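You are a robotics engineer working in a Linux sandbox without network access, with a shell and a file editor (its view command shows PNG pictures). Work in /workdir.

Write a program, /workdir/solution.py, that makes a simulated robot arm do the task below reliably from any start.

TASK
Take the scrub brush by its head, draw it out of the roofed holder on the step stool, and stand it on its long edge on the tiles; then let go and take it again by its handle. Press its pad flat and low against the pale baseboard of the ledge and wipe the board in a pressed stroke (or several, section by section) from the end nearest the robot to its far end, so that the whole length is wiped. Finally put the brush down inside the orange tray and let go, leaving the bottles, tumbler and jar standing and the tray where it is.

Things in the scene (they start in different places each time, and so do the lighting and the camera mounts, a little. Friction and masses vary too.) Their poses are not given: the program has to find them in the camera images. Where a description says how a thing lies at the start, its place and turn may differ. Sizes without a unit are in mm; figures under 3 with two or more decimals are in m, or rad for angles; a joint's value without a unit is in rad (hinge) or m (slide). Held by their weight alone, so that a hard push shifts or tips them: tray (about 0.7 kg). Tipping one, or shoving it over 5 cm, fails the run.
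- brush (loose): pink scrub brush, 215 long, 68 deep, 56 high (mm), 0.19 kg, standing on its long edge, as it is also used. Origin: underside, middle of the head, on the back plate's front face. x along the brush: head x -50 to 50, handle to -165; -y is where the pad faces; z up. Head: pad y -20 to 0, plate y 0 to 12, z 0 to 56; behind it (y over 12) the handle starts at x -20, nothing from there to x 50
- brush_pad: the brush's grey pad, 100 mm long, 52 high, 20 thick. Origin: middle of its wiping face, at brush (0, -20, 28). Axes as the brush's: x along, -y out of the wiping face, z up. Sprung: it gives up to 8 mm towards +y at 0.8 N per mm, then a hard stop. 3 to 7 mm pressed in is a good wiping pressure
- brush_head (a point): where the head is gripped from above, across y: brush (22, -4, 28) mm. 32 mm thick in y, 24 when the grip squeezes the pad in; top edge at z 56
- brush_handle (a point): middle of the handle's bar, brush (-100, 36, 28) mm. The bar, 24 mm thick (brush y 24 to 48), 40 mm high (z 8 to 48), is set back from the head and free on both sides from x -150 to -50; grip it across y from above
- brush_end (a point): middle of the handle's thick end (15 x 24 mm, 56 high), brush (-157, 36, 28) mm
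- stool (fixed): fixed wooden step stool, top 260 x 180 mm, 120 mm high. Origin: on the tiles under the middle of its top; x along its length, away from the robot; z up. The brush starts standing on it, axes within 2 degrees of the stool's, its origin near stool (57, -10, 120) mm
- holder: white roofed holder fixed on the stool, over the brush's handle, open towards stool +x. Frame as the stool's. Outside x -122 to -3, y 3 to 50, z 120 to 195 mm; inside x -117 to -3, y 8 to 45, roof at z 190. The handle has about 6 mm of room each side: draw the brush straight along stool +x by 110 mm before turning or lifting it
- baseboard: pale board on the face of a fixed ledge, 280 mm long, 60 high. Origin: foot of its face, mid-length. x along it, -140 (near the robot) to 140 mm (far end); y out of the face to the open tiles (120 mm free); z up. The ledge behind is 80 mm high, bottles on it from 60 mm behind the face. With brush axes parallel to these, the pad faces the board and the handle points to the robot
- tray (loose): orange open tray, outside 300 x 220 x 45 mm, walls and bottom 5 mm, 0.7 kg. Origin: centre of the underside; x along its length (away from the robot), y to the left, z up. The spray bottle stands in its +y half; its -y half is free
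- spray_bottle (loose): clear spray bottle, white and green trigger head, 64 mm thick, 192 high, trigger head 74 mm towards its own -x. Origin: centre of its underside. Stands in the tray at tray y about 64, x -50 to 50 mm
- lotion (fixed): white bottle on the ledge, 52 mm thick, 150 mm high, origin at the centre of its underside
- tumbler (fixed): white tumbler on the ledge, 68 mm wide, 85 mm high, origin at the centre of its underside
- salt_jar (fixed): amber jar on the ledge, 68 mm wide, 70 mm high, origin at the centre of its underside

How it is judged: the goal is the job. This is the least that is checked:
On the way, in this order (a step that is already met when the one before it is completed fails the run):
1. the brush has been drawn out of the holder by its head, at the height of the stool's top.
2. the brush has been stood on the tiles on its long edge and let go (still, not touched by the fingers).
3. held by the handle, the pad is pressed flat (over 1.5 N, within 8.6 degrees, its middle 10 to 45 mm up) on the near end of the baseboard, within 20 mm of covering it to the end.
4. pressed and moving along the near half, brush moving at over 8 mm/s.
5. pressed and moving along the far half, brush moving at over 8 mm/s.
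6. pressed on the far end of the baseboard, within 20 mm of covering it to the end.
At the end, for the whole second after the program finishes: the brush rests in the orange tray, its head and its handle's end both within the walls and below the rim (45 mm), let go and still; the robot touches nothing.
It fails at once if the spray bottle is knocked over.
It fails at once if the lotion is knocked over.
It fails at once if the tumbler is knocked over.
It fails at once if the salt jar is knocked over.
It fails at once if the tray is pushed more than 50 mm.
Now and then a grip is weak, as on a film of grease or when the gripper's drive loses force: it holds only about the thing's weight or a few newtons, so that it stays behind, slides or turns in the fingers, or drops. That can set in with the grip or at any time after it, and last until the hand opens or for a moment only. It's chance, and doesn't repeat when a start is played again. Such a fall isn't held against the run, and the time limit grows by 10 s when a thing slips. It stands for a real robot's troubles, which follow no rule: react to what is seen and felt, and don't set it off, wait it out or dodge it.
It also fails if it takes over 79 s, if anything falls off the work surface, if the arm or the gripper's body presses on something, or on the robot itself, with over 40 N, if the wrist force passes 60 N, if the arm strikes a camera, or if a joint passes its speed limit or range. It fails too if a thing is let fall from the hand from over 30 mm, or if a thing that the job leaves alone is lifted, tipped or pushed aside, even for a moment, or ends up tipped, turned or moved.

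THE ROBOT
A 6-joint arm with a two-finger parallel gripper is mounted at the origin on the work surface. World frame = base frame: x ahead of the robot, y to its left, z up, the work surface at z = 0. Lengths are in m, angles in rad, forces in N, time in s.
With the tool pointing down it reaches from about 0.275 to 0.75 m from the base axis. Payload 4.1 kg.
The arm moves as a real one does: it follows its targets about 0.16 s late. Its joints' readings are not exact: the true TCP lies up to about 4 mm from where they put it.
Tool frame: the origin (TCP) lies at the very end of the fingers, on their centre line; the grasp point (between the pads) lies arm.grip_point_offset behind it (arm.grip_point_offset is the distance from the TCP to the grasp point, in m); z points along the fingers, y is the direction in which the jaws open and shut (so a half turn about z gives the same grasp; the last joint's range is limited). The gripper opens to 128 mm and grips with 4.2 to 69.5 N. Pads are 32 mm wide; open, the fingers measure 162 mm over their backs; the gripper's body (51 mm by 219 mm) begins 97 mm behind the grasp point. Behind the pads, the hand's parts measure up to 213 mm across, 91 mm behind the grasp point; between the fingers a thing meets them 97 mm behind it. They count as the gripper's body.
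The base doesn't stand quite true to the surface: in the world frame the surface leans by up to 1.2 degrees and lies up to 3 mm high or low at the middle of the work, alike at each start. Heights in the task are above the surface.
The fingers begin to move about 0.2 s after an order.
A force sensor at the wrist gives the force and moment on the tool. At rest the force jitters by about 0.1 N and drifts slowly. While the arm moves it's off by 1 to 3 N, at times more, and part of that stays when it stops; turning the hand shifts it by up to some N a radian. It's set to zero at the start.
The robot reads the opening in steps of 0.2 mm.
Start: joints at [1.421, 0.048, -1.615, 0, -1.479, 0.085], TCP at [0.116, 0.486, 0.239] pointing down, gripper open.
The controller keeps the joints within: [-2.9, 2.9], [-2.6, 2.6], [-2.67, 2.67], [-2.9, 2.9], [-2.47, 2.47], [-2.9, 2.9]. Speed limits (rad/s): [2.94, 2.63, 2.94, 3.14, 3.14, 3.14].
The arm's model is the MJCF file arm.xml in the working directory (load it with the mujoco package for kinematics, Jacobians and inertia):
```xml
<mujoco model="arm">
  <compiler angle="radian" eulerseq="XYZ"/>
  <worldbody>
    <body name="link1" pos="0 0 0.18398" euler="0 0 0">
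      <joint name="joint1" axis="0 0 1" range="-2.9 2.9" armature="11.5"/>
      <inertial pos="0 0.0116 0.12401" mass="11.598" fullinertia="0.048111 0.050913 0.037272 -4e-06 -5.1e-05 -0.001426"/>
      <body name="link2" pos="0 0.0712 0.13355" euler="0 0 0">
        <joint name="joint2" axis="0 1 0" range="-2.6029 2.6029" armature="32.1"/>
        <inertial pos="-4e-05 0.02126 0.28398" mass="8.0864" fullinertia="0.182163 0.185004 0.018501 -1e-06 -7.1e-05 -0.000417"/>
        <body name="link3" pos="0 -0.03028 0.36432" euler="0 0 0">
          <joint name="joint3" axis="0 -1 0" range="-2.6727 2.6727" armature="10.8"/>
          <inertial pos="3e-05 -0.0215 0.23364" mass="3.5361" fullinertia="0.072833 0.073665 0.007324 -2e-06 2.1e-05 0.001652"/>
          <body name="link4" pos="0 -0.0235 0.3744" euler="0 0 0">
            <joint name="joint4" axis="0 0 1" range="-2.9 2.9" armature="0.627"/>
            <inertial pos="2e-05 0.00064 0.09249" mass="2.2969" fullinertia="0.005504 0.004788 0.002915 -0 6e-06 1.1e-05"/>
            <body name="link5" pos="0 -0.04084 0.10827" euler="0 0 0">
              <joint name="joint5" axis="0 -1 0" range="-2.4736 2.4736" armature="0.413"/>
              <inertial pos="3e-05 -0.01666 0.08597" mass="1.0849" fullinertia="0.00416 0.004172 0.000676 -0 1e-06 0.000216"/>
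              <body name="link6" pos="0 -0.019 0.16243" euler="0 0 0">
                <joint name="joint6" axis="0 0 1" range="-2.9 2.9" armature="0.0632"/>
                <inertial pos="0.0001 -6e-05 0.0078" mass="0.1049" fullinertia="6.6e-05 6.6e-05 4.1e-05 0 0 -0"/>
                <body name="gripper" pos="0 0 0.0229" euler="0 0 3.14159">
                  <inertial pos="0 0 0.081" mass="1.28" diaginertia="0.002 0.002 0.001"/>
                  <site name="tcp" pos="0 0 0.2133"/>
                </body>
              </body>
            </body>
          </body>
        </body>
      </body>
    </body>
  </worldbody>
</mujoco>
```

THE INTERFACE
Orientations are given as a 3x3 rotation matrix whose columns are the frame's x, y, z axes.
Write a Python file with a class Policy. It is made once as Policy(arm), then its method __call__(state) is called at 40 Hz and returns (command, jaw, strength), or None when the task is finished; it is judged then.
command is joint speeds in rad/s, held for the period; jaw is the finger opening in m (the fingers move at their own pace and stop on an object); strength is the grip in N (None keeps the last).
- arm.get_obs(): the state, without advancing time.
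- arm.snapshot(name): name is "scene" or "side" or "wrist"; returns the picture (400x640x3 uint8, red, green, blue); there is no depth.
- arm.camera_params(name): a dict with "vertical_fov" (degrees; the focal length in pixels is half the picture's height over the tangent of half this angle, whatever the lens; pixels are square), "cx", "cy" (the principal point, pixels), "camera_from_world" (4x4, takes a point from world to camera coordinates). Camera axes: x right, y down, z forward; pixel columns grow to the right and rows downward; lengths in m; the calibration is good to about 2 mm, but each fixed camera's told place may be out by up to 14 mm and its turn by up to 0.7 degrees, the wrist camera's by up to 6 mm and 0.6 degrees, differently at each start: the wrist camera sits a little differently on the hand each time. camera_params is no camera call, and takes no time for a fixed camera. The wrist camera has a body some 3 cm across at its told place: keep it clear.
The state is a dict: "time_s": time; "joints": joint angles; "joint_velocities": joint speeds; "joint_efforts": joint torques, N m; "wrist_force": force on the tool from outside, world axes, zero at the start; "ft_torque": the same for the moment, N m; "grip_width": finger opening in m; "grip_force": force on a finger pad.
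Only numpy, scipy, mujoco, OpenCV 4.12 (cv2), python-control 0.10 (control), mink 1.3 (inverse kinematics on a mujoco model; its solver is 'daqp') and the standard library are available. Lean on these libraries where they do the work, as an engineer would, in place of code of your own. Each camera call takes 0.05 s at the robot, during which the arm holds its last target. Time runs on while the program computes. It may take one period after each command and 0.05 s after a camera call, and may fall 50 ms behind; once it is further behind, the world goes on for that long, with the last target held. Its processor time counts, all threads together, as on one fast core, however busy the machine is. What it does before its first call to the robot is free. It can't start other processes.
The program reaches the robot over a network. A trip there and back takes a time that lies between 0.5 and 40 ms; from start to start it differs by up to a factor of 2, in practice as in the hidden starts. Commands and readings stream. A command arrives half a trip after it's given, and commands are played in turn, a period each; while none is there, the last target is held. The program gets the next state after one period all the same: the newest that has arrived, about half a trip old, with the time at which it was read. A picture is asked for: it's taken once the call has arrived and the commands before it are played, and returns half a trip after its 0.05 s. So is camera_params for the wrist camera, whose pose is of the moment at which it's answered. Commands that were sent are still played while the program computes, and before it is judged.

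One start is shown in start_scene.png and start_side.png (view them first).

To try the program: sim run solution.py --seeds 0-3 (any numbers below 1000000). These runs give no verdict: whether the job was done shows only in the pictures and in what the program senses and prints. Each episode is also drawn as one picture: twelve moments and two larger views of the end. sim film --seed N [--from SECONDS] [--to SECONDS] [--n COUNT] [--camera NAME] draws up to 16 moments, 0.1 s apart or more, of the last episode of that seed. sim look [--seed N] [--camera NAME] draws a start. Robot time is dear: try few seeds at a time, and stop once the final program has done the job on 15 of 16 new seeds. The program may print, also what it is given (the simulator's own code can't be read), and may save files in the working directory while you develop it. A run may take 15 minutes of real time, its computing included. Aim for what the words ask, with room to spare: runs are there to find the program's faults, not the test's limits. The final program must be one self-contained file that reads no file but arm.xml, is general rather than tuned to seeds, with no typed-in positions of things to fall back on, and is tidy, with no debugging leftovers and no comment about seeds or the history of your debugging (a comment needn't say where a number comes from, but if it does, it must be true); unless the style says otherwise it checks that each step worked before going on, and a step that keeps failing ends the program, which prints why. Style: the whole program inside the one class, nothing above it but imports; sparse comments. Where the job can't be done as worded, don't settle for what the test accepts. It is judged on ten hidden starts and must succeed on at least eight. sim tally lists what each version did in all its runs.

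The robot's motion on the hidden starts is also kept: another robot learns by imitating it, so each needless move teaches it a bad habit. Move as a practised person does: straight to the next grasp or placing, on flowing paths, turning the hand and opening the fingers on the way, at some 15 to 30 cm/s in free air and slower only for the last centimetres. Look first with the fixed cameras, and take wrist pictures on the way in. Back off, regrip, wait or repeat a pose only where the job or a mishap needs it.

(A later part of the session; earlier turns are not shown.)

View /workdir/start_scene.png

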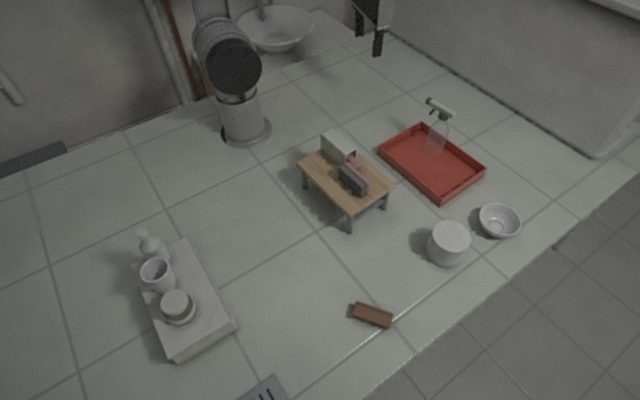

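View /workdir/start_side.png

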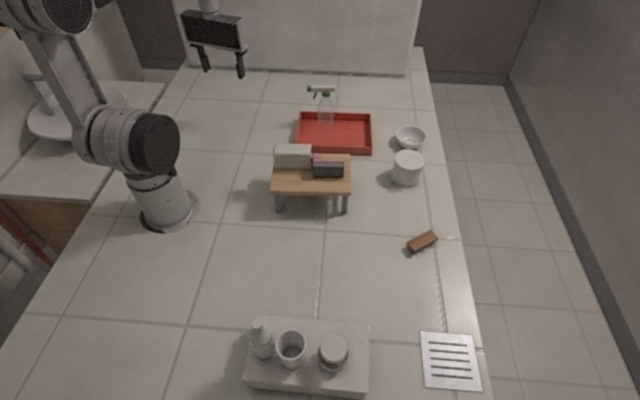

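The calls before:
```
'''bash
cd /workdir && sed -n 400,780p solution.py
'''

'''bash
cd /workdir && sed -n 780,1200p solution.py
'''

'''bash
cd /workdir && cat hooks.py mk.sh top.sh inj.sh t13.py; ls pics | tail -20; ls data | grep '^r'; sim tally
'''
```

```text
        box = tuple(int(side / cell) | 1 for side in size)
        T = self.search(name, votes, corners[0], cell, range(-40, 41, 2),
                        lambda view: cv2.blur(view, box, borderType=cv2.BORDER_CONSTANT), .3)
        self.assume(name, T, (.02, .02, .0003), (.001, .001, .1))

    def find_ledge(self, images):
        """The ledge has the colour of the tiles, so it is found by the four edges of its top."""
        cell = .004
        views, corners = zip(*(self.plan_view(camera, image, .08, cell) for camera, image in images.items()))
        layers = [cv2.medianBlur(layer, 5) for view in views for layer in cv2.split(view)]  # wipes out the grout
        y, x = np.indices(layers[0].shape) * cell + corners[0][::-1, None, None]
        taken = np.float32(np.hypot(x, y) > .95)
        for name, length, width in (('stool', .13, .09), ('tray', .15, .11)):
            outline = self.apply(self.local[name], np.array([(1, 1, 0), (-1, 1, 0), (-1, -1, 0), (1, -1, 0)]) * (length, width, 0))
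            cv2.fillConvexPoly(taken, np.int32((outline[:, :2] - corners[0]) / cell), 1)
        neutral = cv2.erode(np.float32(np.max([v[..., 1] + v[..., 2] for v in views], axis=0) < .05), np.ones((5, 5)))

        def steps(view, order, run):
            slope = cv2.blur(cv2.Sobel(view, -1, *order), run)
            size = cv2.sqrt(cv2.transform(slope * slope, np.repeat(np.eye(2, 3), 3, axis=1)[:, :8]))
            size = cv2.transform(size / (size + .025), np.ones((1, 2))) * cv2.blur(view[..., 7], run)
            return cv2.dilate(size, np.ones(np.add(order[::-1], 1)))

        def score(view):
            long, short = steps(view, (0, 1), (17, 1)), steps(view, (1, 0), (1, 13))
            long = long[:, 9:-63] + long[:, 27:-45] + long[:, 45:-27] + long[:, 63:-9]
            short = short[7:-32] + short[20:-19] + short[32:-7]
            total = long[:-39] + long[39:] + short[:, :-72] + short[:, 72:]
            return np.pad(total / 28, ((20, 19), (36, 36))) - 10 * cv2.blur(view[..., 6], (73, 39))

        T = self.search('ledge', cv2.merge(layers + [taken, neutral]), corners[0], cell, range(-20, 21, 2), score, .35)
        self.assume('ledge', T @ self.pose(0, .086), (.02, .02, .0003), (.001, .001, .1))

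    def find_bottle(self, images):
        """By the green of its collar and nozzle."""
        poses = np.vstack([self.shifted(self.pose(0, .064, 0, yaw), np.arange(-.07, .071, .003), (-.006, -.003, 0, .003, .006))
                           for yaw in np.arange(-.4, .41, .05)])
        points = (self.world('tray') @ poses @ np.array([(0, 0, .16, 1), (-.068, 0, .187, 1)]).T)[:, :3].transpose(0, 2, 1)
        score = 0
        for camera, image in images.items():
            colour = self.features(cv2.GaussianBlur(image, (0, 0), 1.5))
            score += self.sample(colour[..., 2] - colour[..., 1], self.project(camera, points)).sum(1)
        if score.max() < .04:
            raise self.Failed('the spray bottle is not in sight')
        self.assume('bottle', poses[score.argmax()], 1e-4, 1e-4)

    def likeness(self, images, poses):
        """How well the brush at each pose would explain the pink and grey in the pictures."""
        spots, normals, pink = [], [], []
        for _, colour, *box in (part for part in self.PARTS if part[0] == 'brush'):
            box = np.reshape(box, (3, 2)) / 1000
            for axis, side in itertools.product((1, 2), (0, 1)):
                for x in np.linspace(*box[0], 2 * int(np.ptp(box[0]) / .04 + 1) + 1)[1::2]:
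                    spot = np.r_[x, box[1:].mean(1)]
                    spot[axis] = box[axis, side]
                    if not (axis == 1 and 0 < spot[1] < .002):
                        spots.append(spot)
                        normals.append(np.eye(3)[axis] * (2 * side - 1))
                        pink.append(colour == 'pink')
        turns, score = poses[:, :3, :3].transpose(0, 2, 1), 0
        points, normals = spots @ turns + poses[:, None, :3, 3], normals @ turns
        for camera, image in images.items():
            sight = self.world(camera)[:3, 3] - points
            weight = np.clip(4 * np.sum(sight * normals, axis=2) / np.linalg.norm(sight, axis=2), 0, 1)
            seen = self.sample(self.brush_colours(image), self.project(camera, points))
            score += np.sum(weight * np.where(pink, seen[..., 0], seen[..., 1]), axis=1) / (weight.sum(1) + 1)
        return score

    def brush_colours(self, image):
        level, rg, gb = cv2.split(self.features(cv2.blur(image, (3, 3))))
        pink = np.exp(-((rg - .065) / .03) ** 2 - ((gb + .002) / .018) ** 2)
        grey = np.exp(-((level + .07) / .05) ** 2 - ((rg - .008) / .025) ** 2 - ((gb + .012) / .015) ** 2)
        return np.pad(np.dstack([pink, .7 * grey - pink / 2])[1:-1, 1:-1], ((1, 1), (1, 1), (0, 0)))

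    def pictures(self):
        return {camera: self.picture(camera) for camera in ('scene', 'side', 'wrist')}

    def find_brush(self):
        """Searches the whole table for a dropped brush, in every way it can rest."""
        images = self.pictures()
        spots = self.shifted(np.eye(4), np.arange(.1, .9, .012), np.arange(-.6, .7, .012))
        for name, length, width, height in (('tray', .145, .105, .005), ('stool', .14, .1, .12), ('ledge', .145, .166, .08)):
            x, y = (np.linalg.inv(self.local[name]) @ spots)[:, :2, 3].T
            over = (abs(x) < length) & (abs(y) < width) & ((y < 0) | (name != 'ledge')) & (spots[:, 2, 3] == 0)
            spots = np.vstack([spots, self.pose(z=height) @ spots[over]])
        middles = self.apply(self.world('floor'), spots[:, :3, 3] + (0, 0, .035))
        votes = sum(np.sqrt(self.sample(cv2.blur(cv2.erode(self.brush_colours(image)[..., 0], np.ones((3, 3))), (21, 21)),
                                        self.project(camera, middles)).clip(0)) for camera, image in images.items())
        spots = spots[np.argsort(-votes)[:150]]
        self.parent['brush'] = 'floor'
        saved, found = (self.local, self.cov), []
        for attitude in self.ATTITUDES:
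            poses = np.vstack([spots @ self.resting(attitude, yaw) for yaw in np.radians(range(0, 360, 12))])
            T = poses[self.likeness(images, self.world('floor') @ poses).argmax()]
            for leaning in (0, 1):
                self.local, self.cov = dict(saved[0]), saved[1].copy()
                self.assume('brush', T, .0005 + .015 * leaning, .003 + .2 * leaning)
                self.let_move('brush', [np.r_[.015 * T[0, :3], 0, 0, 0], np.r_[.015 * T[1, :3], 0, 0, 0], np.r_[0, 0, 0, .2 * T[2, :3]]])
                share = self.fit(images, ['brush'], (12, 8, 5, 3))['brush']
                merit = share + self.likeness(images, self.world('brush')[None])[0] / 2 - .15 * leaning
                found.append((merit, share, self.local, self.cov))
                T = self.local['brush']
        _, share, self.local, self.cov = max(found, key=lambda f: f[0])
        if share < .4:
            raise self.Slipped('the brush is not to be seen')

    def refit_grasp(self, images, shift, turn):
        """Fits the held brush, free to have slid and turned between the jaws. Returns the share that fits and those moves."""
        self.assume('brush', np.linalg.inv(self.grasp), .0005, .003)
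        (x, y, z), at = self.grasp[:3, :3].T, self.grasp[:3, 3]
        self.let_move('brush', [np.r_[x, 0, 0, 0] * shift, np.r_[z, 0, 0, 0] * shift, np.r_[np.cross(at, y), y] * turn])
        share = self.fit(images, ['brush'], (10, 5, 3))['brush']
        x, _, z, _, pitch, _ = self.numbers(np.linalg.inv(self.local['brush'] @ self.meant.pose))
        return share, x, z, pitch

    def inspect_grasp(self):
        """Finds how the brush now lies between the jaws. Returns how far it has slid and turned."""
        images, slides = self.pictures(), np.arange(-.06, .061, .01)
        grasps = np.vstack([self.meant.pose @ self.shifted(self.pose(pitch=turn), slides, zs=slides[3:-2])
                            for turn in np.radians(range(-85, 86, 5))])
        poses, hands = self.local['hand'] @ np.linalg.inv(grasps), self.world('brush') @ grasps
        possible = ((self.gaps(poses, self.SOLIDS['brush'], self.SCENERY + ('floor',)) > -.008)
                    & (self.gaps(hands, self.hand_boxes(self.meant.width + .018), ('brush',)) > -.004)
                    & (self.gaps(hands, [(-16, 16, -5, 5, 0, 30)], ('brush',)) < 0))
        likeliest = grasps[np.argmax(self.likeness(images, poses) + 10 * possible)]
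        saved, found = (self.local, self.cov), []
        for self.grasp in (self.grasp, likeliest):
            self.local, self.cov = dict(saved[0]), saved[1].copy()
            share, *moves = self.refit_grasp(images, .01, .1)
            found.append((share + self.likeness(images, self.world('brush')[None])[0] / 2, moves, self.local, self.cov))
        _, (x, z, turn), self.local, self.cov = max(found, key=lambda f: f[0])
        self.grasp = self.meant.pose @ self.pose(x, 0, z, 0, turn)
        return np.hypot(x, z), turn

    def survey(self):
        self.assume('floor', np.eye(4), (1e-5, 1e-5, .008), (.012, .012, 1e-5))
        self.local['hand'] = self.hand
        for camera in ('scene', 'side', 'wrist'):
            self.add_camera(camera, self.hand if camera == 'wrist' else np.eye(4))
        self.fit({'wrist': self.picture('wrist')}, ['hand'], (12, 6, 3))
        images = {camera: self.picture(camera) for camera in ('scene', 'side')}
        self.find_coloured(images, 'stool', .12, (.26, .18), lambda rg, gb: (gb > .022) & (rg > .015) & (rg < .075))
        self.find_coloured(images, 'tray', .04, (.3, .22), lambda rg, gb: (rg > .06) & (gb < .25 * rg))
        self.parent['brush'] = 'stool'
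        self.assume('brush', self.pose(.057, -.01, .12), (.005, .004, .0003), (.001, .001, .025))
        loose = self.cov.copy()
        self.fit(images, ['stool', 'tray'], (18, 12, 8, 5, 3))
        self.find_bottle(images)
        self.cov = loose
        self.find_ledge(images)
        for name, share in self.fit(images, ['stool', 'tray', 'ledge', 'brush'], (4, 3, 3)).items():
            if share < .4:
                raise self.Failed(f'the {name} does not look as it should')

    def glance(self):
        """A wrist picture on the move; the targets run ahead to bridge the pause that it causes."""
        self.hurry = 3
        yield from self.wait(2 * self.DT)
        return {'wrist': self.picture('wrist')}

    def look(self, reaches=(12, 6, 3)):
        """Corrects everything in the wrist camera's view. Returns how well the brush fits."""
        images = yield from self.glance()
        names = ['stool', 'tray', 'ledge']
        for name in names:
            self.loosen(name, (.0007, .0007, 0), (0, 0, .002))
        if self.grasp is None:
            return self.fit(images, names + ['brush'], reaches)['brush']
        self.fit(images, names, reaches)
        share, x, z, turn = self.refit_grasp(images, .006, .1)
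        moved = self.corners(np.linalg.inv(self.meant.pose @ self.pose(x, 0, z, 0, turn))) - self.corners(np.linalg.inv(self.grasp))
        if share < .5 or abs(moved[:, 0].mean()) > .008 or moved[:, 2].min() < -.014:
            raise self.Slipped('the brush has moved in the fingers')
        return share

    # ---- motion and touch

    def fk(self, q):
        self.data.qpos[:] = q
        mujoco.mj_kinematics(self.model, self.data)
        T = np.eye(4)
        T[:3, :3], T[:3, 3] = self.data.site_xmat[0].reshape(3, 3), self.data.site_xpos[0]
        return T @ self.upright

    def sense(self, state):
        """Keeps the last force and moment readings in hand axes, less the hand's own weight and inertia."""
        elapsed = state['time_s'] - self.state['time_s'] if self.state else self.DT
        self.state, self.hand = state, self.fk(state['joints'])
        mujoco.mj_comPos(self.model, self.data)
        J, up = np.zeros((3, 6)), self.hand[:3, 2]
        mujoco.mj_jac(self.model, self.data, J, None, self.hand[:3, 3] + .1 * up, self.model.site_bodyid[0])
        velocity = J @ state['joint_velocities']
        if 0 < elapsed < 2 * self.DT:
            acceleration = (velocity - self.velocity) / elapsed + (0, 0, 9.81)
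            moment = state['ft_torque'] - (.129 if self.grasp is None else .172) * np.cross(up, acceleration)
            self.loads.append((np.array([state['wrist_force'], moment]) @ self.hand[:3, :3]).ravel())
        self.velocity = velocity

    def load(self, count):
        return np.mean(list(self.loads)[-count:], axis=0)

    def drive(self):
        """Runs a point along the route; the arm follows that point's smoothed trail."""
        for _ in range(2 if self.hurry else 1):
            point, time = self.trail[-1], self.DT
            while self.route and time > 0:
                goal, speed = self.route[0]
                step = self.numbers(goal()) - point
                needed = max(np.linalg.norm(step[:3]) / speed, np.linalg.norm(step[3:]) / self.TURN, 1e-6)
                point, time = point + step * min(1, time / needed), time - needed
                if time >= 0:
                    self.route.popleft()
            self.trail.append(point)
        self.hurry = max(0, self.hurry - 1)
        self.reach.set_target(mink.SE3.from_matrix(self.pose(*self.window @ self.trail) @ self.upright))
        before = self.joints.q
        for _ in range(2):
            self.joints.integrate_inplace(mink.solve_ik(self.joints, [self.reach], 1., 'daqp', 1e-6, limits=self.limits), 1.)
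        command = (self.joints.q - before) / self.DT
        command /= max(1, abs(command).max() / 2.3)
        self.joints.update(before + command * self.DT)
        return command

    def at(self, frame, T, rise=0.):
        """A goal for the hand that follows the frame as later pictures correct it."""
        def goal():
            hand = self.world(frame) @ T
            hand[:3, 3] += rise * self.world('floor')[:3, 2]
            return hand
        return goal

    def go(self, goal, speed):
        self.route.append((goal, speed))

    def here(self):
        """Where the queued route ends."""
        return self.route[-1][0]() if self.route else self.pose(*self.trail[-1])

    def halt(self, at=None):
        """Drops the route. The arm eases to a stop, or is sent straight to the given pose."""
        self.route.clear()
        if at is not None:
            self.trail = deque([self.numbers(at)] * len(self.window), maxlen=len(self.window))

    def way(self, start, end, bow, width, cruise, margin):
        """Waypoints, led by their share of the way, on a bowed line that rises over what is in between."""
        length = max(np.linalg.norm((end - start)[:2]), .2 * abs(end - start)[3:].max(), .01)
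        s = np.linspace(0, 1, int(length / .016) + 4)
        line = start + s[:, None] * (end - start)
        line[:, :2] += 4 * bow * (s * (1 - s))[:, None] * (end - start)[1::-1] * (-1, 1)
        poses, rises = np.array([self.pose(*point) for point in line]), np.arange(0, .26, .01)
        room = self.clearance(np.vstack([self.shifted(T, zs=rises) for T in poses]), width, self.grasp).reshape(len(s), -1)
        need = np.minimum(margin, np.minimum(room[0, 0] + .25 * length * s, room[-1, 0] + .25 * length * (1 - s)) - .001)
        rise = np.max((room < need[:, None]) * (rises + .02), axis=1)
        rise = np.maximum(rise, (cruise - line[:, 2]) * (length * np.minimum(s, 1 - s) > .06))
        profile = np.c_[s, line[:, 2] + cv2.dilate(rise[None], np.ones((1, 3)))[0]]
        hull = sorted(ConvexHull(np.vstack([profile, [(0, -1), (1, -1)]])).vertices)[:-2]
        line[:, 2] = np.interp(s, *profile[hull].T)
        steps = np.diff(np.vstack([start, line, end])[:, :3], axis=0)
        cost = np.linalg.norm(steps, axis=1).sum() + .5 * line[:, 2].max() + np.sum(~self.reachable(np.array([self.pose(*point) for point in line]), 0))
        return cost, np.c_[s, line], rise.any()

    def travel(self, goal, width, cruise=0., margin=.02, speed=FAST):
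        """Queues the shortest way to the goal, over or round what is in between."""
        start, end = self.numbers(self.here()), self.numbers(goal())
        ways = [self.way(start, end, 0, width, cruise, margin)]
        if ways[0][2]:
            ways += [self.way(start, end, bow, width, cruise, margin) for bow in (-.3, -.15, .15, .3)]
        for share, *point in min(ways, key=lambda way: way[0])[1]:
            self.go(lambda p=point, u=share: self.pose(*p + u * (self.numbers(goal()) - end)), speed)
        self.go(goal, speed)

    def distance(self, goal):
        return np.linalg.norm(goal()[:3, 3] - self.hand[:3, 3])

    def until(self, done, seconds=10.):
        """Lets the arm run, and keeps watch on the grip and the wrist force."""
        end = self.state['time_s'] + seconds
        while not done() and self.state['time_s'] < end:
            yield
            self.watch()
        return done()

    def wait(self, seconds):
        yield from self.until(lambda: False, seconds - .001)

    def arrive(self, seconds):
        """Waits for the route to end, and then for some of the smoothing and the arm's lag."""
        yield from self.until(lambda: not self.route)
        yield from self.wait(seconds)

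    def holding(self):
        return self.grasp is not None and self.state['grip_width'] > self.meant.width - .01

    def carrying(self):
        """Whether the brush's weight pulls on the hand where it should."""
        expected = -np.cross(self.apply(np.linalg.inv(self.grasp), self.BALANCE), self.WEIGHT * self.hand[2, :3])[1]
        felt = np.median([load[4] for load in self.loads]) - self.tare[4]
        return self.hand[2, 2] < .95 or abs(expected) < .07 or .4 < felt / expected < 2.5

    def watch(self):
        if np.linalg.norm(self.load(2)[:3]) > 40:
            raise self.Failed('the hand has run into something')
        if self.grasp is not None and not self.holding():
            raise self.Slipped('the brush has left the fingers')
        if 'grip' in self.checks and self.state['grip_force'] < .7 * self.FIRM:
            raise self.Slipped('the grip has gone weak')
        if 'weight' in self.checks:
            if not self.carrying():
                raise self.Slipped('the brush no longer hangs level in the hand')
            if abs(self.load(1)[4] - self.load(8)[4]) > .25:
                raise self.Slipped('the brush has had a jolt')

    # ---- choices

    def top_grasp(self, centre, width, attitude='upright', yaw=0., depth=.002):
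        """From above on a brush resting in the given attitude, with the fingertips just past the centre."""
        level = self.pose(0, 0, 0, 0, *self.ATTITUDES[attitude]).T
        return self.Grasp(self.pose(*centre) @ level @ self.pose(z=-depth, yaw=yaw), width)

    def head_grasp(self, attitude='upright', yaw=0.):
        if attitude in ('upright', 'inverted'):
            return self.top_grasp((.02, 0, .028), .024, attitude, yaw)
        return self.top_grasp((0, -.004, .028), .056, attitude, yaw, .012)

    def handle_grasp(self, x, attitude='upright', yaw=0.):
        if attitude in ('upright', 'inverted'):
            return self.top_grasp((x, .036, .028), .024, attitude, yaw)
        return self.top_grasp((x, .036, .028), .04, attitude, yaw, .005)

    def ends_grasp(self, roll, yaw):
        """Across the head's length and slanted, so that a swing of the hand rolls the brush a quarter turn."""
        return self.Grasp(self.pose(0, -.004, .028, 0, 0, roll) @ self.pose(z=-.004, yaw=yaw + np.pi / 2), .1)

    def moves(self):
        """Grasps, and the attitudes to put the brush down in, that lead to its standing free; the best first."""
        yaws, xs = (0, np.pi), (-.11, -.08, -.13)
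        yield from ((self.head_grasp(yaw=yaw), 'upright', 0, .8) for yaw in yaws)
        yield from ((self.handle_grasp(x, yaw=yaw), 'upright', 0, .8) for x in xs for yaw in yaws)
        yield from ((self.ends_grasp(np.pi / 4, yaw), 'upright', 0, .55) for yaw in yaws)
        yield from ((self.handle_grasp(-.08, 'pad', yaw), 'pad', -.84, .8) for yaw in yaws)
        yield from ((self.ends_grasp(3 * np.pi / 4, yaw), 'back', 0, .55) for yaw in yaws)
        for attitude in ('back', 'pad', 'inverted'):
            yield from ((self.handle_grasp(x, attitude, yaw), attitude, 0, .8) for x in xs for yaw in yaws)
            yield from ((self.head_grasp(attitude, yaw), attitude, 0, .8) for yaw in yaws)

    def opening(self, grasp, level=.8):
        """The widest jaw opening with which the grasp can be entered; None if it can't."""
        lane = self.world('brush') @ grasp.pose @ self.shifted(np.eye(4), zs=(0, .025, .05))
        if lane[0, 2, 2] > level and self.reachable(lane, 0).all():
            for spare in (.032, .022, .013):
                width = min(grasp.width + spare, .127)
                if self.clearance(lane, width, None, self.SCENERY + ('floor',)).min() > spare / 8:
                    return width

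    def on_board(self, x, depth):
        """The brush's pose in the ledge frame with its pad pressed in by depth."""
        return self.pose(x, .02 - depth, self.WIPE_LIFT)

    def free_stroke(self, grasp):
        """The longest stroke that the stool leaves room for, with the places to come down and go up."""
        xs = np.linspace(-2.5 * self.STROKE, self.STROKE, 113)

        def room(depth, rise=0.):
            hands = self.world('ledge') @ self.shifted(self.on_board(0, depth), xs, zs=(rise,)) @ grasp
            return self.clearance(hands, .024, grasp, ('stool', 'tray'))

        pressed, loose = room(self.PRESS[1]), room(-.003) > .001
        shafts = np.flatnonzero(loose & (room(-.003, .06) > .003))
        best = self.Stroke(0., 0., 0., 0., 0.)
        free = np.flatnonzero((pressed > 0) & (xs > -self.STROKE - .001))
        for run in np.split(free, np.flatnonzero(np.diff(free) > 1) + 1):
            starts = [(j, i) for i in run for j in shafts[shafts <= i][-1:] if loose[j:i + 1].all()]
            ends = np.intersect1d(run, shafts)
            if starts and ends.size and xs[run[-1]] - xs[starts[0][1]] > best.last - best.first:
                enter, first = starts[0]
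                best = self.Stroke(*xs[[enter, first, run[-1], ends[-1]]], pressed[first:run[-1] + 1].min())
        return best

    def tray_place(self, grasp, degrees=range(-10, 70, 5)):
        """The room and the brush's pose in the tray, turned as little as keeps the hand clear of the spray bottle."""
```

```text
        """The room and the brush's pose in the tray, turned as little as keeps the hand clear of the spray bottle."""
        best = (-np.inf,)
        for angle in degrees:
            poses = self.shifted(self.resting('upright', np.radians(angle)),
                                 np.arange(-.048, .049, .006), np.arange(-.064, .017, .005), (.005,))
            poses = poses[self.gaps(self.world('tray') @ poses, self.SOLIDS['brush'], ('tray',)) > .003]
            if len(poses):
                hands = self.world('tray') @ poses @ grasp
                room = self.clearance(hands, .038, grasp, ('stool', 'tray', 'bottle')) - ~self.reachable(hands)
                i = room.argmax()
                best = max(best, (min(room[i], .018) - 3e-5 * abs(angle), room[i], poses[i]), key=lambda b: b[0])
        return best[1:]

    def choose_handle(self):
        """Where along the handle to grip, for room along the board and in the tray."""
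        def merit(x):
            grasp = self.handle_grasp(x).pose
            _, first, last, _, room = self.free_stroke(grasp)
            spare = self.tray_place(grasp, range(0, 70, 10))[0]
            return 10 * (last - first) + min(room, .01) + min(spare, .016) - .03 * abs(x + .108)
        return self.handle_grasp(max((-.08, -.108, -.124), key=merit))

    def free_place(self, grasp, width, attitude='upright', tip=0., near=None):
        """The brush's pose in the ledge frame on free tiles, as near as may be to a point or to the stroke's start."""
        yaws, xs, ys = (0, -.4, .4, -.8, .8, -1.2, 1.2), np.arange(-.48, .03, .015), np.arange(-.16, .8, .012)
        poses = np.vstack([self.shifted(self.resting(attitude, yaw, tip), xs, ys) for yaw in yaws])
        target = (-self.STROKE, .02) if near is None else self.within('ledge', near)[:2, 3]
        way = np.linalg.norm(poses[:, :2, 3] - target, axis=1) + .2 * abs(poses[:, 1, 0])
        brushes = self.world('ledge') @ poses
        following = {'upright': self.handle, 'back': self.ends_grasp(np.pi / 4, 0), 'pad': self.handle_grasp(-.08, 'pad'),
                     'inverted': self.ends_grasp(3 * np.pi / 4, 0)}[attitude]
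        usable = (self.reachable(brushes @ grasp, .08) & self.reachable(brushes @ following.pose, .08)
                  & (np.hypot(*(brushes @ (-.1, .036, .028, 1))[:, :2].T) > .29))
        order, least = np.flatnonzero(usable)[np.argsort(way[usable])], .04 if tip else .007
        for batch in np.array_split(order, len(order) // 300 + 1):
            room = np.minimum(self.clearance(brushes[batch] @ grasp, width + .032, grasp),
                              self.gaps(brushes[batch] @ following.pose, self.hand_boxes(following.width + .032)))
            if np.any(room > least):
                return poses[batch[np.argmin(way[batch] - 6 * np.minimum(room, least + .011) + (room <= least))]]
        raise self.Failed('there is no free place on the tiles')

    # ---- the job

    def take(self, grasp, level=.8):
        """Comes in along the fingers, correcting by wrist pictures, and closes on the brush."""
        self.jaw = self.opening(grasp, level)
        if self.jaw is None:
            raise self.Failed('there is no room to take the brush')
        entry = grasp.pose.copy()
        if entry[0, 3] > 0 and grasp.width < .03:  # on the head, the pad's side gives way as the jaws close
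            entry[1, 3] -= .003
        above = self.at('brush', entry @ self.pose(z=.05))
        self.travel(above, self.jaw)
        self.go(self.at('brush', entry), self.SLOW)
        if self.distance(above) > .35:
            yield from self.until(lambda: self.distance(above) < .25)
            yield from self.look((18, 10, 5, 3))
        yield from self.until(lambda: self.distance(above) < .06)
        if (yield from self.look()) < .45:
            raise self.Slipped('the brush is not where it was expected')
        yield from self.arrive(.25)
        self.jaw, self.strength = 0., self.FIRM
        yield from self.wait(.2)
        self.tare = self.load(8)
        self.go(self.at('brush', grasp.pose), .02)
        yield from self.until(lambda: self.state['grip_force'] > .9 * self.FIRM, .7)
        x, _, z, _, pitch, _ = self.numbers(np.linalg.inv(grasp.pose) @ self.within('brush', self.hand))
        self.halt()
        self.meant, self.grasp, self.checks = grasp, grasp.pose @ self.pose(x, 0, z, 0, pitch), {'grip'}
        self.parent['brush'] = 'hand'
        self.assume('brush', np.linalg.inv(self.grasp), .001, .005)
        if abs(self.state['grip_width'] - grasp.width) > .005:
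            raise self.Slipped('the fingers have not closed on the brush as they should')

    def weigh_from(self, height):
        """Keeps watch on the brush's weight once the hand has risen by height."""
        start = self.hand[2, 3]
        yield from self.until(lambda: self.hand[2, 3] > start + height, .8)
        yield from self.wait(.2)
        self.checks.add('weight')

    def set_down(self, frame, T):
        """Lowers the brush until it is felt to stand, and lets go."""
        rest = self.at(frame, T @ self.grasp)
        for rise, speed in ((.014, self.SLOW), (.005, .04), (-.008, .007)):
            self.go(self.at(frame, T @ self.grasp, rise), speed)
        yield from self.until(lambda: self.distance(rest) < .022)
        self.checks.discard('weight')
        free = np.median(self.loads, axis=0)

        def touching():
            change = self.load(1) - free
            return change[2] > 4 or np.hypot(*change[3:5]) > .12

        if not (yield from self.until(touching, 3.)):
            raise self.Slipped('the brush has not touched down')
        self.halt(self.hand)
        if self.distance(rest) > .012:
            raise self.Slipped('the brush has touched down too early')
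        yield from self.let_go(self.world(frame) @ T)

    def let_go(self, rest):
        """Opens as wide as there is room for, and starts to withdraw."""
        widths = np.minimum(self.meant.width + np.array([.032, .022, .014]), .127)
        names = self.SCENERY + ('floor',)
        self.jaw = next((w for w in widths if self.gaps(self.hand[None], self.hand_boxes(w), names)[0] > .008), widths[-1])
        self.grasp, self.checks = None, set()
        self.parent['brush'] = 'floor'
        self.assume('brush', self.within('floor', rest), (.004, .004, .001), (.005, .005, .04))
        if not (yield from self.until(lambda: self.state['grip_width'] > self.jaw - .006, 1.5)):
            raise self.Failed('the fingers do not open')
        self.go(self.at(None, self.here() @ self.pose(z=.04)), .15)

    def draw_out(self):
        if self.grasp is None:
            yield from self.take(self.head_grasp())
        x = self.within('stool', self.hand @ np.linalg.inv(self.grasp))[0, 3]
        out = self.at('stool', self.pose(.177, -.0095, .124) @ self.grasp)
        self.go(self.at('stool', self.pose(x + .002, -.0095, .124) @ self.grasp), .03)
        self.go(out, .12)
        yield from self.weigh_from(.002)
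        yield from self.until(lambda: not self.route)
        self.go(self.at('stool', self.pose(.179, -.065, .15) @ self.grasp), .18)
        self.drawn = True

    def stand(self):
        """Stands the brush on free tiles, or takes a fallen brush one move nearer to that."""
        if self.grasp is None:
            move = next((move for move in self.moves() if self.opening(move[0], move[3])), None)
            if move is None:
                raise self.Failed('the brush lies where the hand cannot take it')
            grasp, *self.errand, level = move
            yield from self.take(grasp, level)
            self.go(self.at(None, self.here(), .02), self.SLOW)
        place = self.free_place(self.grasp, self.meant.width, *self.errand)
        self.travel(self.at('ledge', place @ self.grasp, .03), self.meant.width)
        if 'weight' not in self.checks:
            yield from self.weigh_from(.005)
        yield from self.set_down('ledge', place)
        if self.errand == ['upright', 0]:
            self.stood = True
        else:
            yield from self.relocate()

    def wipe(self):
        """One stroke, held at the pad's depth by the moment that it puts on the wrist."""
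        enter, first, last, leave, room = self.free_stroke(self.grasp)
        if last <= first:
            return first, last
        press = np.clip(self.PRESS[1] + .003 - room, *self.PRESS)

        def board(x, depth):
            return self.at('ledge', self.on_board(x, depth) @ self.grasp)

        def pressed():
            return (self.load(3) - free)[3] / self.LEVER / self.PAD_RATE

        self.go(self.at(None, self.here(), self.WIPE_LIFT), .04)
        self.travel(board(enter, -.003), self.meant.width, margin=.003, speed=.15)
        self.go(board(first, -.003), .15)
        yield from self.weigh_from(.002)
        yield from self.until(lambda: not self.route)
        self.go(board(first, .014), .006)
        yield from self.until(lambda: self.distance(board(first, -.003)) < .012)
        self.checks.discard('weight')
        free = np.median(self.loads, axis=0)
        if not (yield from self.until(lambda: pressed() > press - .0017, 4.)):
            raise self.Slipped('the pad has not met the board')
        x, face, speed = first, None, self.WIPE if room > .005 else self.WIPE / 2
        for end in (last, leave):
            while self.distance(board(end, (face or 0) + press)) > .004 or x != end:
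                felt = .02 - self.within('ledge', self.hand @ np.linalg.inv(self.grasp))[1, 3] - pressed()
                face = felt if face is None else face + .15 * (felt - face)
                if abs(face) > .009 or not .002 < pressed() < .015:
                    raise self.Slipped('the pad is not pressing as it should')
                x = end if abs(end - x) < speed * self.DT else x + np.sign(end - x) * speed * self.DT
                self.halt()
                self.go(board(x, face + press), self.FAST)
                yield from self.wait(self.DT)
        self.go(board(leave, face - np.clip(room - .009, .003, .01)), .05)
        self.go(self.at(None, self.here(), .012), .04)
        yield from self.until(lambda: pressed() < .001, 1.)
        yield from self.wait(.15)
        self.checks.add('weight')
        yield from self.look()
        return first, last

    def stow(self):
        room, place = self.tray_place(self.grasp)
        if room < .003:
            raise self.Failed('there is no room for the hand in the tray')
        above = self.at('tray', place @ self.grasp, .065)
        self.go(self.at(None, self.here(), .01), self.SLOW)
        self.travel(above, self.meant.width, cruise=.15)
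        if 'weight' not in self.checks:
            yield from self.weigh_from(.005)
        yield from self.until(lambda: self.distance(above) < .1)
        yield from self.look()
        yield from self.set_down('tray', place)
        self.go(self.at(None, self.here(), .06), .15)
        yield from self.arrive(.3)
        if (yield from self.look()) < .45 or not self.in_tray(self.world('brush')):
            raise self.Slipped('the brush is not resting in the tray')

    # ---- mishaps

    def pivot(self, rest, turn):
        """Hand poses along which a turned brush swings level on its lowest edge, ending at rest."""
        upright, pads = rest @ self.meant.pose, self.grasp @ self.pose(z=self.arm.grip_point_offset)
        level = self.corners(rest)
        low = self.corners(upright @ np.linalg.inv(self.grasp))[:, 2].argmin()
        hands = []
        for angle in np.linspace(turn, 0, 8):
            brush = upright @ self.pose(pitch=-angle) @ np.linalg.inv(self.meant.pose)
            tilted = self.corners(brush)
            brush[:3, 3] += np.r_[level[low, :2] - tilted[low, :2], level[:, 2].min() - tilted[:, 2].min() + .001]
            hand = upright.copy()
            hand[:3, 3] = (brush @ pads)[:3, 3] - self.arm.grip_point_offset * upright[:3, 2]
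            hand[2, 3] = max(hand[2, 3], level[:, 2].min() + .008)
            hands.append(hand)
        return np.array(hands)

    def landing(self, turn):
        """Where to lay a badly held brush: beneath its lowest edge if there is room, else in the tray or nearby."""
        attitude = 'upright' if self.meant is self.handle else self.errand[0]
        yaw = self.numbers(self.within('floor', self.hand @ np.linalg.inv(self.meant.pose)))[3]
        beneath = self.world('floor') @ self.resting(attitude, yaw)
        shift = self.within('floor', self.hand)[:2, 3] - self.within('floor', self.pivot(beneath, turn)[0])[:2, 3]
        beneath = self.world('floor') @ self.pose(*shift) @ self.resting(attitude, yaw)
        beneath[2, 3] += .005 * self.in_tray(beneath)
        for T in [beneath] + [self.world('tray') @ self.tray_place(self.meant.pose)[1]] * bool(self.wiped):
            hands = self.pivot(T, turn)
            if (self.reachable(hands, .1).all() and self.gaps(T[None], self.SOLIDS['brush'])[0] > -.001
                    and self.gaps(hands, self.hand_boxes(self.meant.width + .014)).min() > .002):
                return T
        return self.world('ledge') @ self.free_place(self.meant.pose, self.meant.width, attitude, near=beneath)

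    def lay_down(self, turn):
        """Puts a badly held brush down and lets go; at the holder, it goes back to where the stool bears it."""
        if not self.drawn or self.on_stool():
            x = self.within('stool', self.hand @ np.linalg.inv(self.grasp))[0, 3]
            rest = self.world('stool') @ self.pose(min(x, .11), -.0095, .12)
            hands = self.pivot(rest, turn)
            self.go(self.at('stool', self.pose(x, -.0095, .123) @ self.meant.pose), self.SLOW)
        else:
            rest = self.landing(turn)
            hands = self.pivot(rest, turn)
            if np.linalg.norm(hands[0, :3, 3] - self.hand[:3, 3]) > .03:
                self.travel(self.at(None, hands[0], .015), self.meant.width, speed=.2)
        for hand, speed in zip(hands, [.05] + [self.SLOW] * (len(hands) - 2) + [.05]):
            self.go(self.at(None, hand), speed)
        yield from self.until(lambda: len(self.route) <= len(hands))
        if (yield from self.until(lambda: self.load(2)[2] - self.tare[2] > 2 or not self.route)) and self.route:
            self.strength = self.LIGHT
        yield from self.arrive(.35)
        yield from self.let_go(rest)

    def relocate(self):
        """Lifts the hand out of the cameras' way and finds the brush."""
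        clear = self.numbers(self.here())
        self.go(self.at(None, self.pose(*clear[:2], max(clear[2], .14), *clear[3:])), self.FAST)
        self.go(self.at(None, self.pose(*clear[:2], max(clear[2], .2), clear[3])), self.FAST)
        yield from self.arrive(.5)
        self.find_brush()

    def recover(self):
        """After a slip: carries on if the grip holds again, or else frees the brush and finds it."""
        pressing = self.grasp is not None and self.gaps((self.hand @ np.linalg.inv(self.grasp))[None], self.SOLIDS['brush'], ('ledge',))[0] < .002
        self.checks = set()
        self.halt(self.pose(*self.window @ self.trail) if np.linalg.norm(self.velocity) < .1 else None)
        if pressing:
            self.go(self.at('ledge', self.pose(y=.011) @ self.within('ledge', self.here())), .05)
        if self.holding():
            yield from self.arrive(.6)
            firm = self.state['grip_force'] > .9 * self.FIRM and self.carrying()
            slide, turn = self.inspect_grasp()
            if firm and slide < .012 and abs(turn) < .15:
                self.checks = {'grip'}
                return
            yield from self.lay_down(turn)
            self.go(self.at(None, self.here(), .02), self.SLOW)
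            yield from self.arrive(.3)
            self.loosen('brush', (.006, .006, 0), 0)
            if (yield from self.look((18, 10, 5, 3))) < .55:
                yield from self.relocate()
        else:
            self.grasp, self.jaw = None, max(self.jaw, .036)
            yield from self.relocate()
        T = self.within('floor', self.world('brush'))
        self.stood = T[2, 2] > .97 and abs(T[2, 3]) < .015 and (self.wiped or not self.in_tray(self.world('brush')))
        self.drawn = not self.on_stool()

    def work(self):
        if self.grasp is None and self.wiped and self.in_tray(self.world('brush')):
            return
        if not self.drawn:
            self.errand = ['upright', 0]
            yield from self.draw_out()
        for _ in range(6):
            if self.meant is self.handle and self.grasp is not None:
                break
            if self.stood and self.grasp is None and self.opening(self.handle):
                yield from self.take(self.handle)
            else:
                self.stood = False
                yield from self.stand()
        else:
            raise self.Failed('the brush will not stand where its handle can be taken')
        if not self.wiped:
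            self.wiped = yield from self.wipe()
        yield from self.stow()

    def run(self):
        self.joints.update(self.state['joints'])
        self.halt(self.hand)
        self.jaw = self.state['grip_width']
        try:
            self.survey()
            self.handle = self.choose_handle()
            for attempt in range(7):
                try:
                    if attempt:
                        yield from self.recover()
                    yield from self.work()
                    break
                except self.Slipped as mishap:
                    print(f'At {self.state["time_s"]:.1f} s {mishap}.')
            else:
                raise self.Failed('the mishaps keep coming')
            first, last = self.wiped
            if last - first < 2 * self.STROKE - .013:
                covered = f'only x = {1000 * first - 50:.0f} to {1000 * last + 50:.0f} mm' if last > first else 'none of it'
                raise self.Failed(f'the stool stands too close to the board, and {covered} was wiped')
            print('Done.')
        except self.Failed as reason:
            print(f'Stopped: {reason}.')
```

```text


import pickle, time, os
_Base = Policy
class Policy(_Base):
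    TAG = '@TAG@'
    def __init__(s, arm):
        s.log=[]; s.fits=[]; s.ev=[]; s.raw=[]
        class A:
            grip_point_offset=arm.grip_point_offset
            def snapshot(_, n):
                im=arm.snapshot(n); s.raw.append((n,s.state['time_s'],im)); return im
            def camera_params(_, n):
                p=arm.camera_params(n); s.params[n]=p; return p
            def get_obs(_): return arm.get_obs()
        s.params={}
        super().__init__(A())
    def note(s,*a):
        m=f"{s.state['time_s']:.2f} "+' '.join(str(x) for x in a); s.ev.append(m); print(m)
    def mm(s,T):
        n=s.numbers(T); return np.r_[n[:3]*1000,np.degrees(n[3:])].round(1).tolist()
    def fit(s,images,names,reaches):
        r=super().fit(images,names,reaches)
        s.fits.append((s.state['time_s'],{c:(len([x for x in s.raw])-1-[x[0] for x in s.raw][::-1].index(c),s.outline(c,names)['at']) for c in images},r,{n:s.world(n) for n in s.parent}))
        return r
    def __call__(s, st):
        t=time.process_time()
        try: out=super().__call__(st)
        except Exception:
            import traceback; print(traceback.format_exc()); out=None
        s.log.append(dict(st=st,hand=s.fk(st['joints']),load=s.loads[-1],cmd=s.pose(*s.window@s.trail),jaw=s.jaw,cpu=time.process_time()-t,grasp=s.grasp,weigh='weight' in s.checks,ledge=s.world('ledge')))
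        if out is None:
            k=len([f for f in os.listdir('data') if f.startswith('r')])
            pickle.dump(dict(log=s.log,fits=s.fits,raw=s.raw,params=s.params,ev=s.ev),open(f'data/r{k}.pkl','wb')); print('log',k)
        return s.tamper(out)
    def tamper(s,out): return out
    def survey(s):
        super().survey(); s.note('survey',{n:s.mm(s.local[n])[:2]+s.mm(s.local[n])[3:4] for n in ('stool','tray','ledge','bottle')})
    def free_place(s,*a,**k):
        p=super().free_place(*a,**k); s.note('place',s.mm(p)); return p
    def wipe(s):
        s.note('stroke',np.round(s.free_stroke(s.grasp),4)); return (yield from super().wipe())
    def take(s,*a,**k):
        yield from super().take(*a,**k); s.note('took',s.mm(s.grasp),'w',round(s.state['grip_width'],4))
    def let_go(s,rest):
        s.note('let go, off by',s.mm(np.linalg.inv(rest)@s.hand@np.linalg.inv(s.grasp))[:3]); yield from super().let_go(rest)
    def refit_grasp(s,*a):
        r=super().refit_grasp(*a); s.note('in hand',np.round(r,3)); return r
    def find_brush(s):
        try: super().find_brush()
        finally: s.note('found',s.mm(s.local['brush']),[round(f[2]['brush'],2) for f in s.fits[-8:]])
    def stow(s):
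        r,T=s.tray_place(s.grasp) if s.TAG=='x' else (0,0)
        yield from super().stow(); s.note('in tray',s.mm(s.within('tray',s.world('brush'))))
#!/bin/bash
cat solution.py hooks.py $1 > dev.py
#!/bin/bash
# usage: top.sh seed tip [invert]
cat solution.py hooks.py > dev.py
cat >> dev.py <<EOF
    first=True; inv=${3:-0}
    def stand(s):
        if s.first:
            s.first=False
            pl=s.free_place(s.grasp,.024,'upright',$2)
            s.travel(s.at('ledge',pl@s.grasp,.04),.024); s.checks=set()
            yield from s.arrive(.6)
            s.jaw=.09; s.grasp=None; s.parent['brush']='floor'
            yield from s.wait(.6)
            raise s.Slipped('TEST drop')
        yield from super().stand()
    def moves(s):
        if s.inv and s.world('brush')[2,1]<-.9:
            s.inv=0
            for y in (0,np.pi): yield s.ends_grasp(3*np.pi/4,y),'inverted',0,.55
        yield from super().moves()
EOF
sim run dev.py --seeds $1 | grep -v survey | sed 's/np.float64//g'
#!/bin/bash
# usage: inj.sh seed kind grasp(head|handle) delay
cat solution.py hooks.py > dev.py
cat >> dev.py <<EOF
    t0=None; over=False
    def tamper(s,out):
        kind,which,delay='$2','$3',$4
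        if out is None or s.over: return out
        t=s.state['time_s']
        if s.t0 is None and s.grasp is not None and (s.meant is s.handle)==(which=='handle'): s.t0=t+delay
        if s.t0 is None or t<s.t0: return out
        if kind=='weak':
            if out[1]>0: s.over=True; return out
            return out[0],out[1],4.2
        if t>s.t0+{'drop':.5,'blip':.07}[kind]: s.over=True; return out
        return out[0],{'drop':.04,'blip':.026}[kind],out[2]
EOF
sim run dev.py --seeds $1 | grep -v survey
from offline import *
from t7 import loadany
def replay(k,j):
    R=pickle.load(open(f'data/r{k}.pkl','rb')); p=start(loadany(f'r{k}')); tt,d,r,W=R['fits'][j]
    l=[l for l in R['log'] if l['st']['time_s']<=tt-.3][-1]; p.state=l['st']; p.grasp=l['grasp']; p.hand=l['hand']
    p.parent['brush']='hand' if l['grasp'] is not None else 'floor'
    for n in p.parent: p.local[n]=np.linalg.inv(W[p.parent[n]])@W[n] if p.parent[n] else W[n]
    raw={c:R['raw'][d[c][0]][2] for c in d}
    class A(Arm):
        def snapshot(s,n): s.st=dict(s.st,time_s=s.st['time_s']+.08); return raw[n]
    p.arm=A({'st':l['st']}); p.cov=p.cov*.2
    return p,raw
def show(p,raw,extra=True):
    out=[]
    for c,im in raw.items():
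        im=im.copy(); m=p.brush_colours(p.picture(c)); o=p.outline(c,['brush'])['at']
        M=np.uint8(np.clip(np.dstack([m[...,0],m[...,1],m[...,1]])*255,0,255))
        if c!='wrist':
            u=np.clip(p.project(c,p.world('brush')[:3,3]),(100,100),(540,300)).astype(int); cut=lambda x:cv2.resize(x[u[1]-100:u[1]+100,u[0]-100:u[0]+100],None,fx=2,fy=2); o=(o-u+100.25)*2
        else: cut=lambda x:np.ascontiguousarray(x[:,120:520]); o=o-(120,0)
        im,M=cut(im),cut(M)
        for a in o: cv2.circle(im,tuple(np.int32(a+.5)),1,(0,255,255),-1)
        out.append(np.hstack([im,M]) if extra else im)
    return np.hstack(out)
if __name__=='__main__':
    I=[]
    for k in sys.argv[1:]:
        k,j=(k+':-1').split(':')[:2]; p,raw=replay(k,int(j))
        if p.grasp is not None:
            p.meant=p.head_grasp() if p.grasp[1,3]<.01 else p.handle_grasp(p.grasp[0,3]); t=time.time(); print(k,p.inspect_grasp(),time.time()-t)
        else:
            t=time.time()
            try: p.find_brush()
            except Exception as e: print(e)
            print(k,mm(p,p.local['brush']),time.time()-t)
        I.append(show(p,raw))
    cv2.imwrite('m1.png',cv2.resize(np.vstack(I),None,fx=.8,fy=.8,interpolation=cv2.INTER_AREA)[...,::-1])
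film_60_15.png
film_61_17.png
film_62_15.png
film_63_18.png
look_1.png
look_10.png
look_11.png
look_12.png
look_13.png
look_2.png
look_3.png
look_4.png
look_5.png
look_6.png
look_7.png
look_8.png
look_9.png
part_0_12.png
part_1_5.png
part_2_11.png
r0.pkl
r1.pkl
r10.pkl
r11.pkl
r12.pkl
r13.pkl
r14.pkl
r15.pkl
r16.pkl
r17.pkl
r18.pkl
r19.pkl
r2.pkl
r20.pkl
r21.pkl
r3.pkl
r4.pkl
r5.pkl
r6.pkl
r7.pkl
r8.pkl
r9.pkl
versions 1-7: 51 runs
version 8, dev.py: 1 runs, on seeds 5; peak wrist force 8 N, highest fall 0 mm, largest shift of a thing to be left alone 0 mm
version 9, dev.py: 1 runs, on seeds 6; peak wrist force 5 N, highest fall 0 mm, largest shift of a thing to be left alone 0 mm
version 10, dev.py: 1 runs, on seeds 3; peak wrist force 15 N, highest fall 0 mm, largest shift of a thing to be left alone 0 mm
version 11, dev.py: 1 runs, on seeds 5; peak wrist force 12 N, highest fall 0 mm, largest shift of a thing to be left alone 0 mm
version 12, dev.py: 1 runs, on seeds 6; peak wrist force 16 N, highest fall 0 mm, largest shift of a thing to be left alone 0 mm
version 13, dev.py: 1 runs, on seeds 8; peak wrist force 17 N, highest fall 133 mm, largest shift of a thing to be left alone 0 mm
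version 14, dev.py: 1 runs, on seeds 9; peak wrist force 20 N, highest fall 24 mm, largest shift of a thing to be left alone 0 mm
version 15, dev.py: 1 runs, on seeds 11; peak wrist force 23 N, highest fall 0 mm, largest shift of a thing to be left alone 0 mm
version 16, dev.py: 1 runs, on seeds 15; peak wrist force 4 N, highest fall 26 mm, largest shift of a thing to be left alone 0 mm
version 17, dev.py: 1 runs, on seeds 17; peak wrist force 12 N, highest fall 72 mm, largest shift of a thing to be left alone 0 mm
version 18, dev.py: 1 runs, on seeds 15; peak wrist force 12 N, highest fall 32 mm, largest shift of a thing to be left alone 0 mm
version 19, dev.py: 1 runs, on seeds 18; peak wrist force 11 N, highest fall 10 mm, largest shift of a thing to be left alone 0 mm
The program as it stands hasn't run.
```

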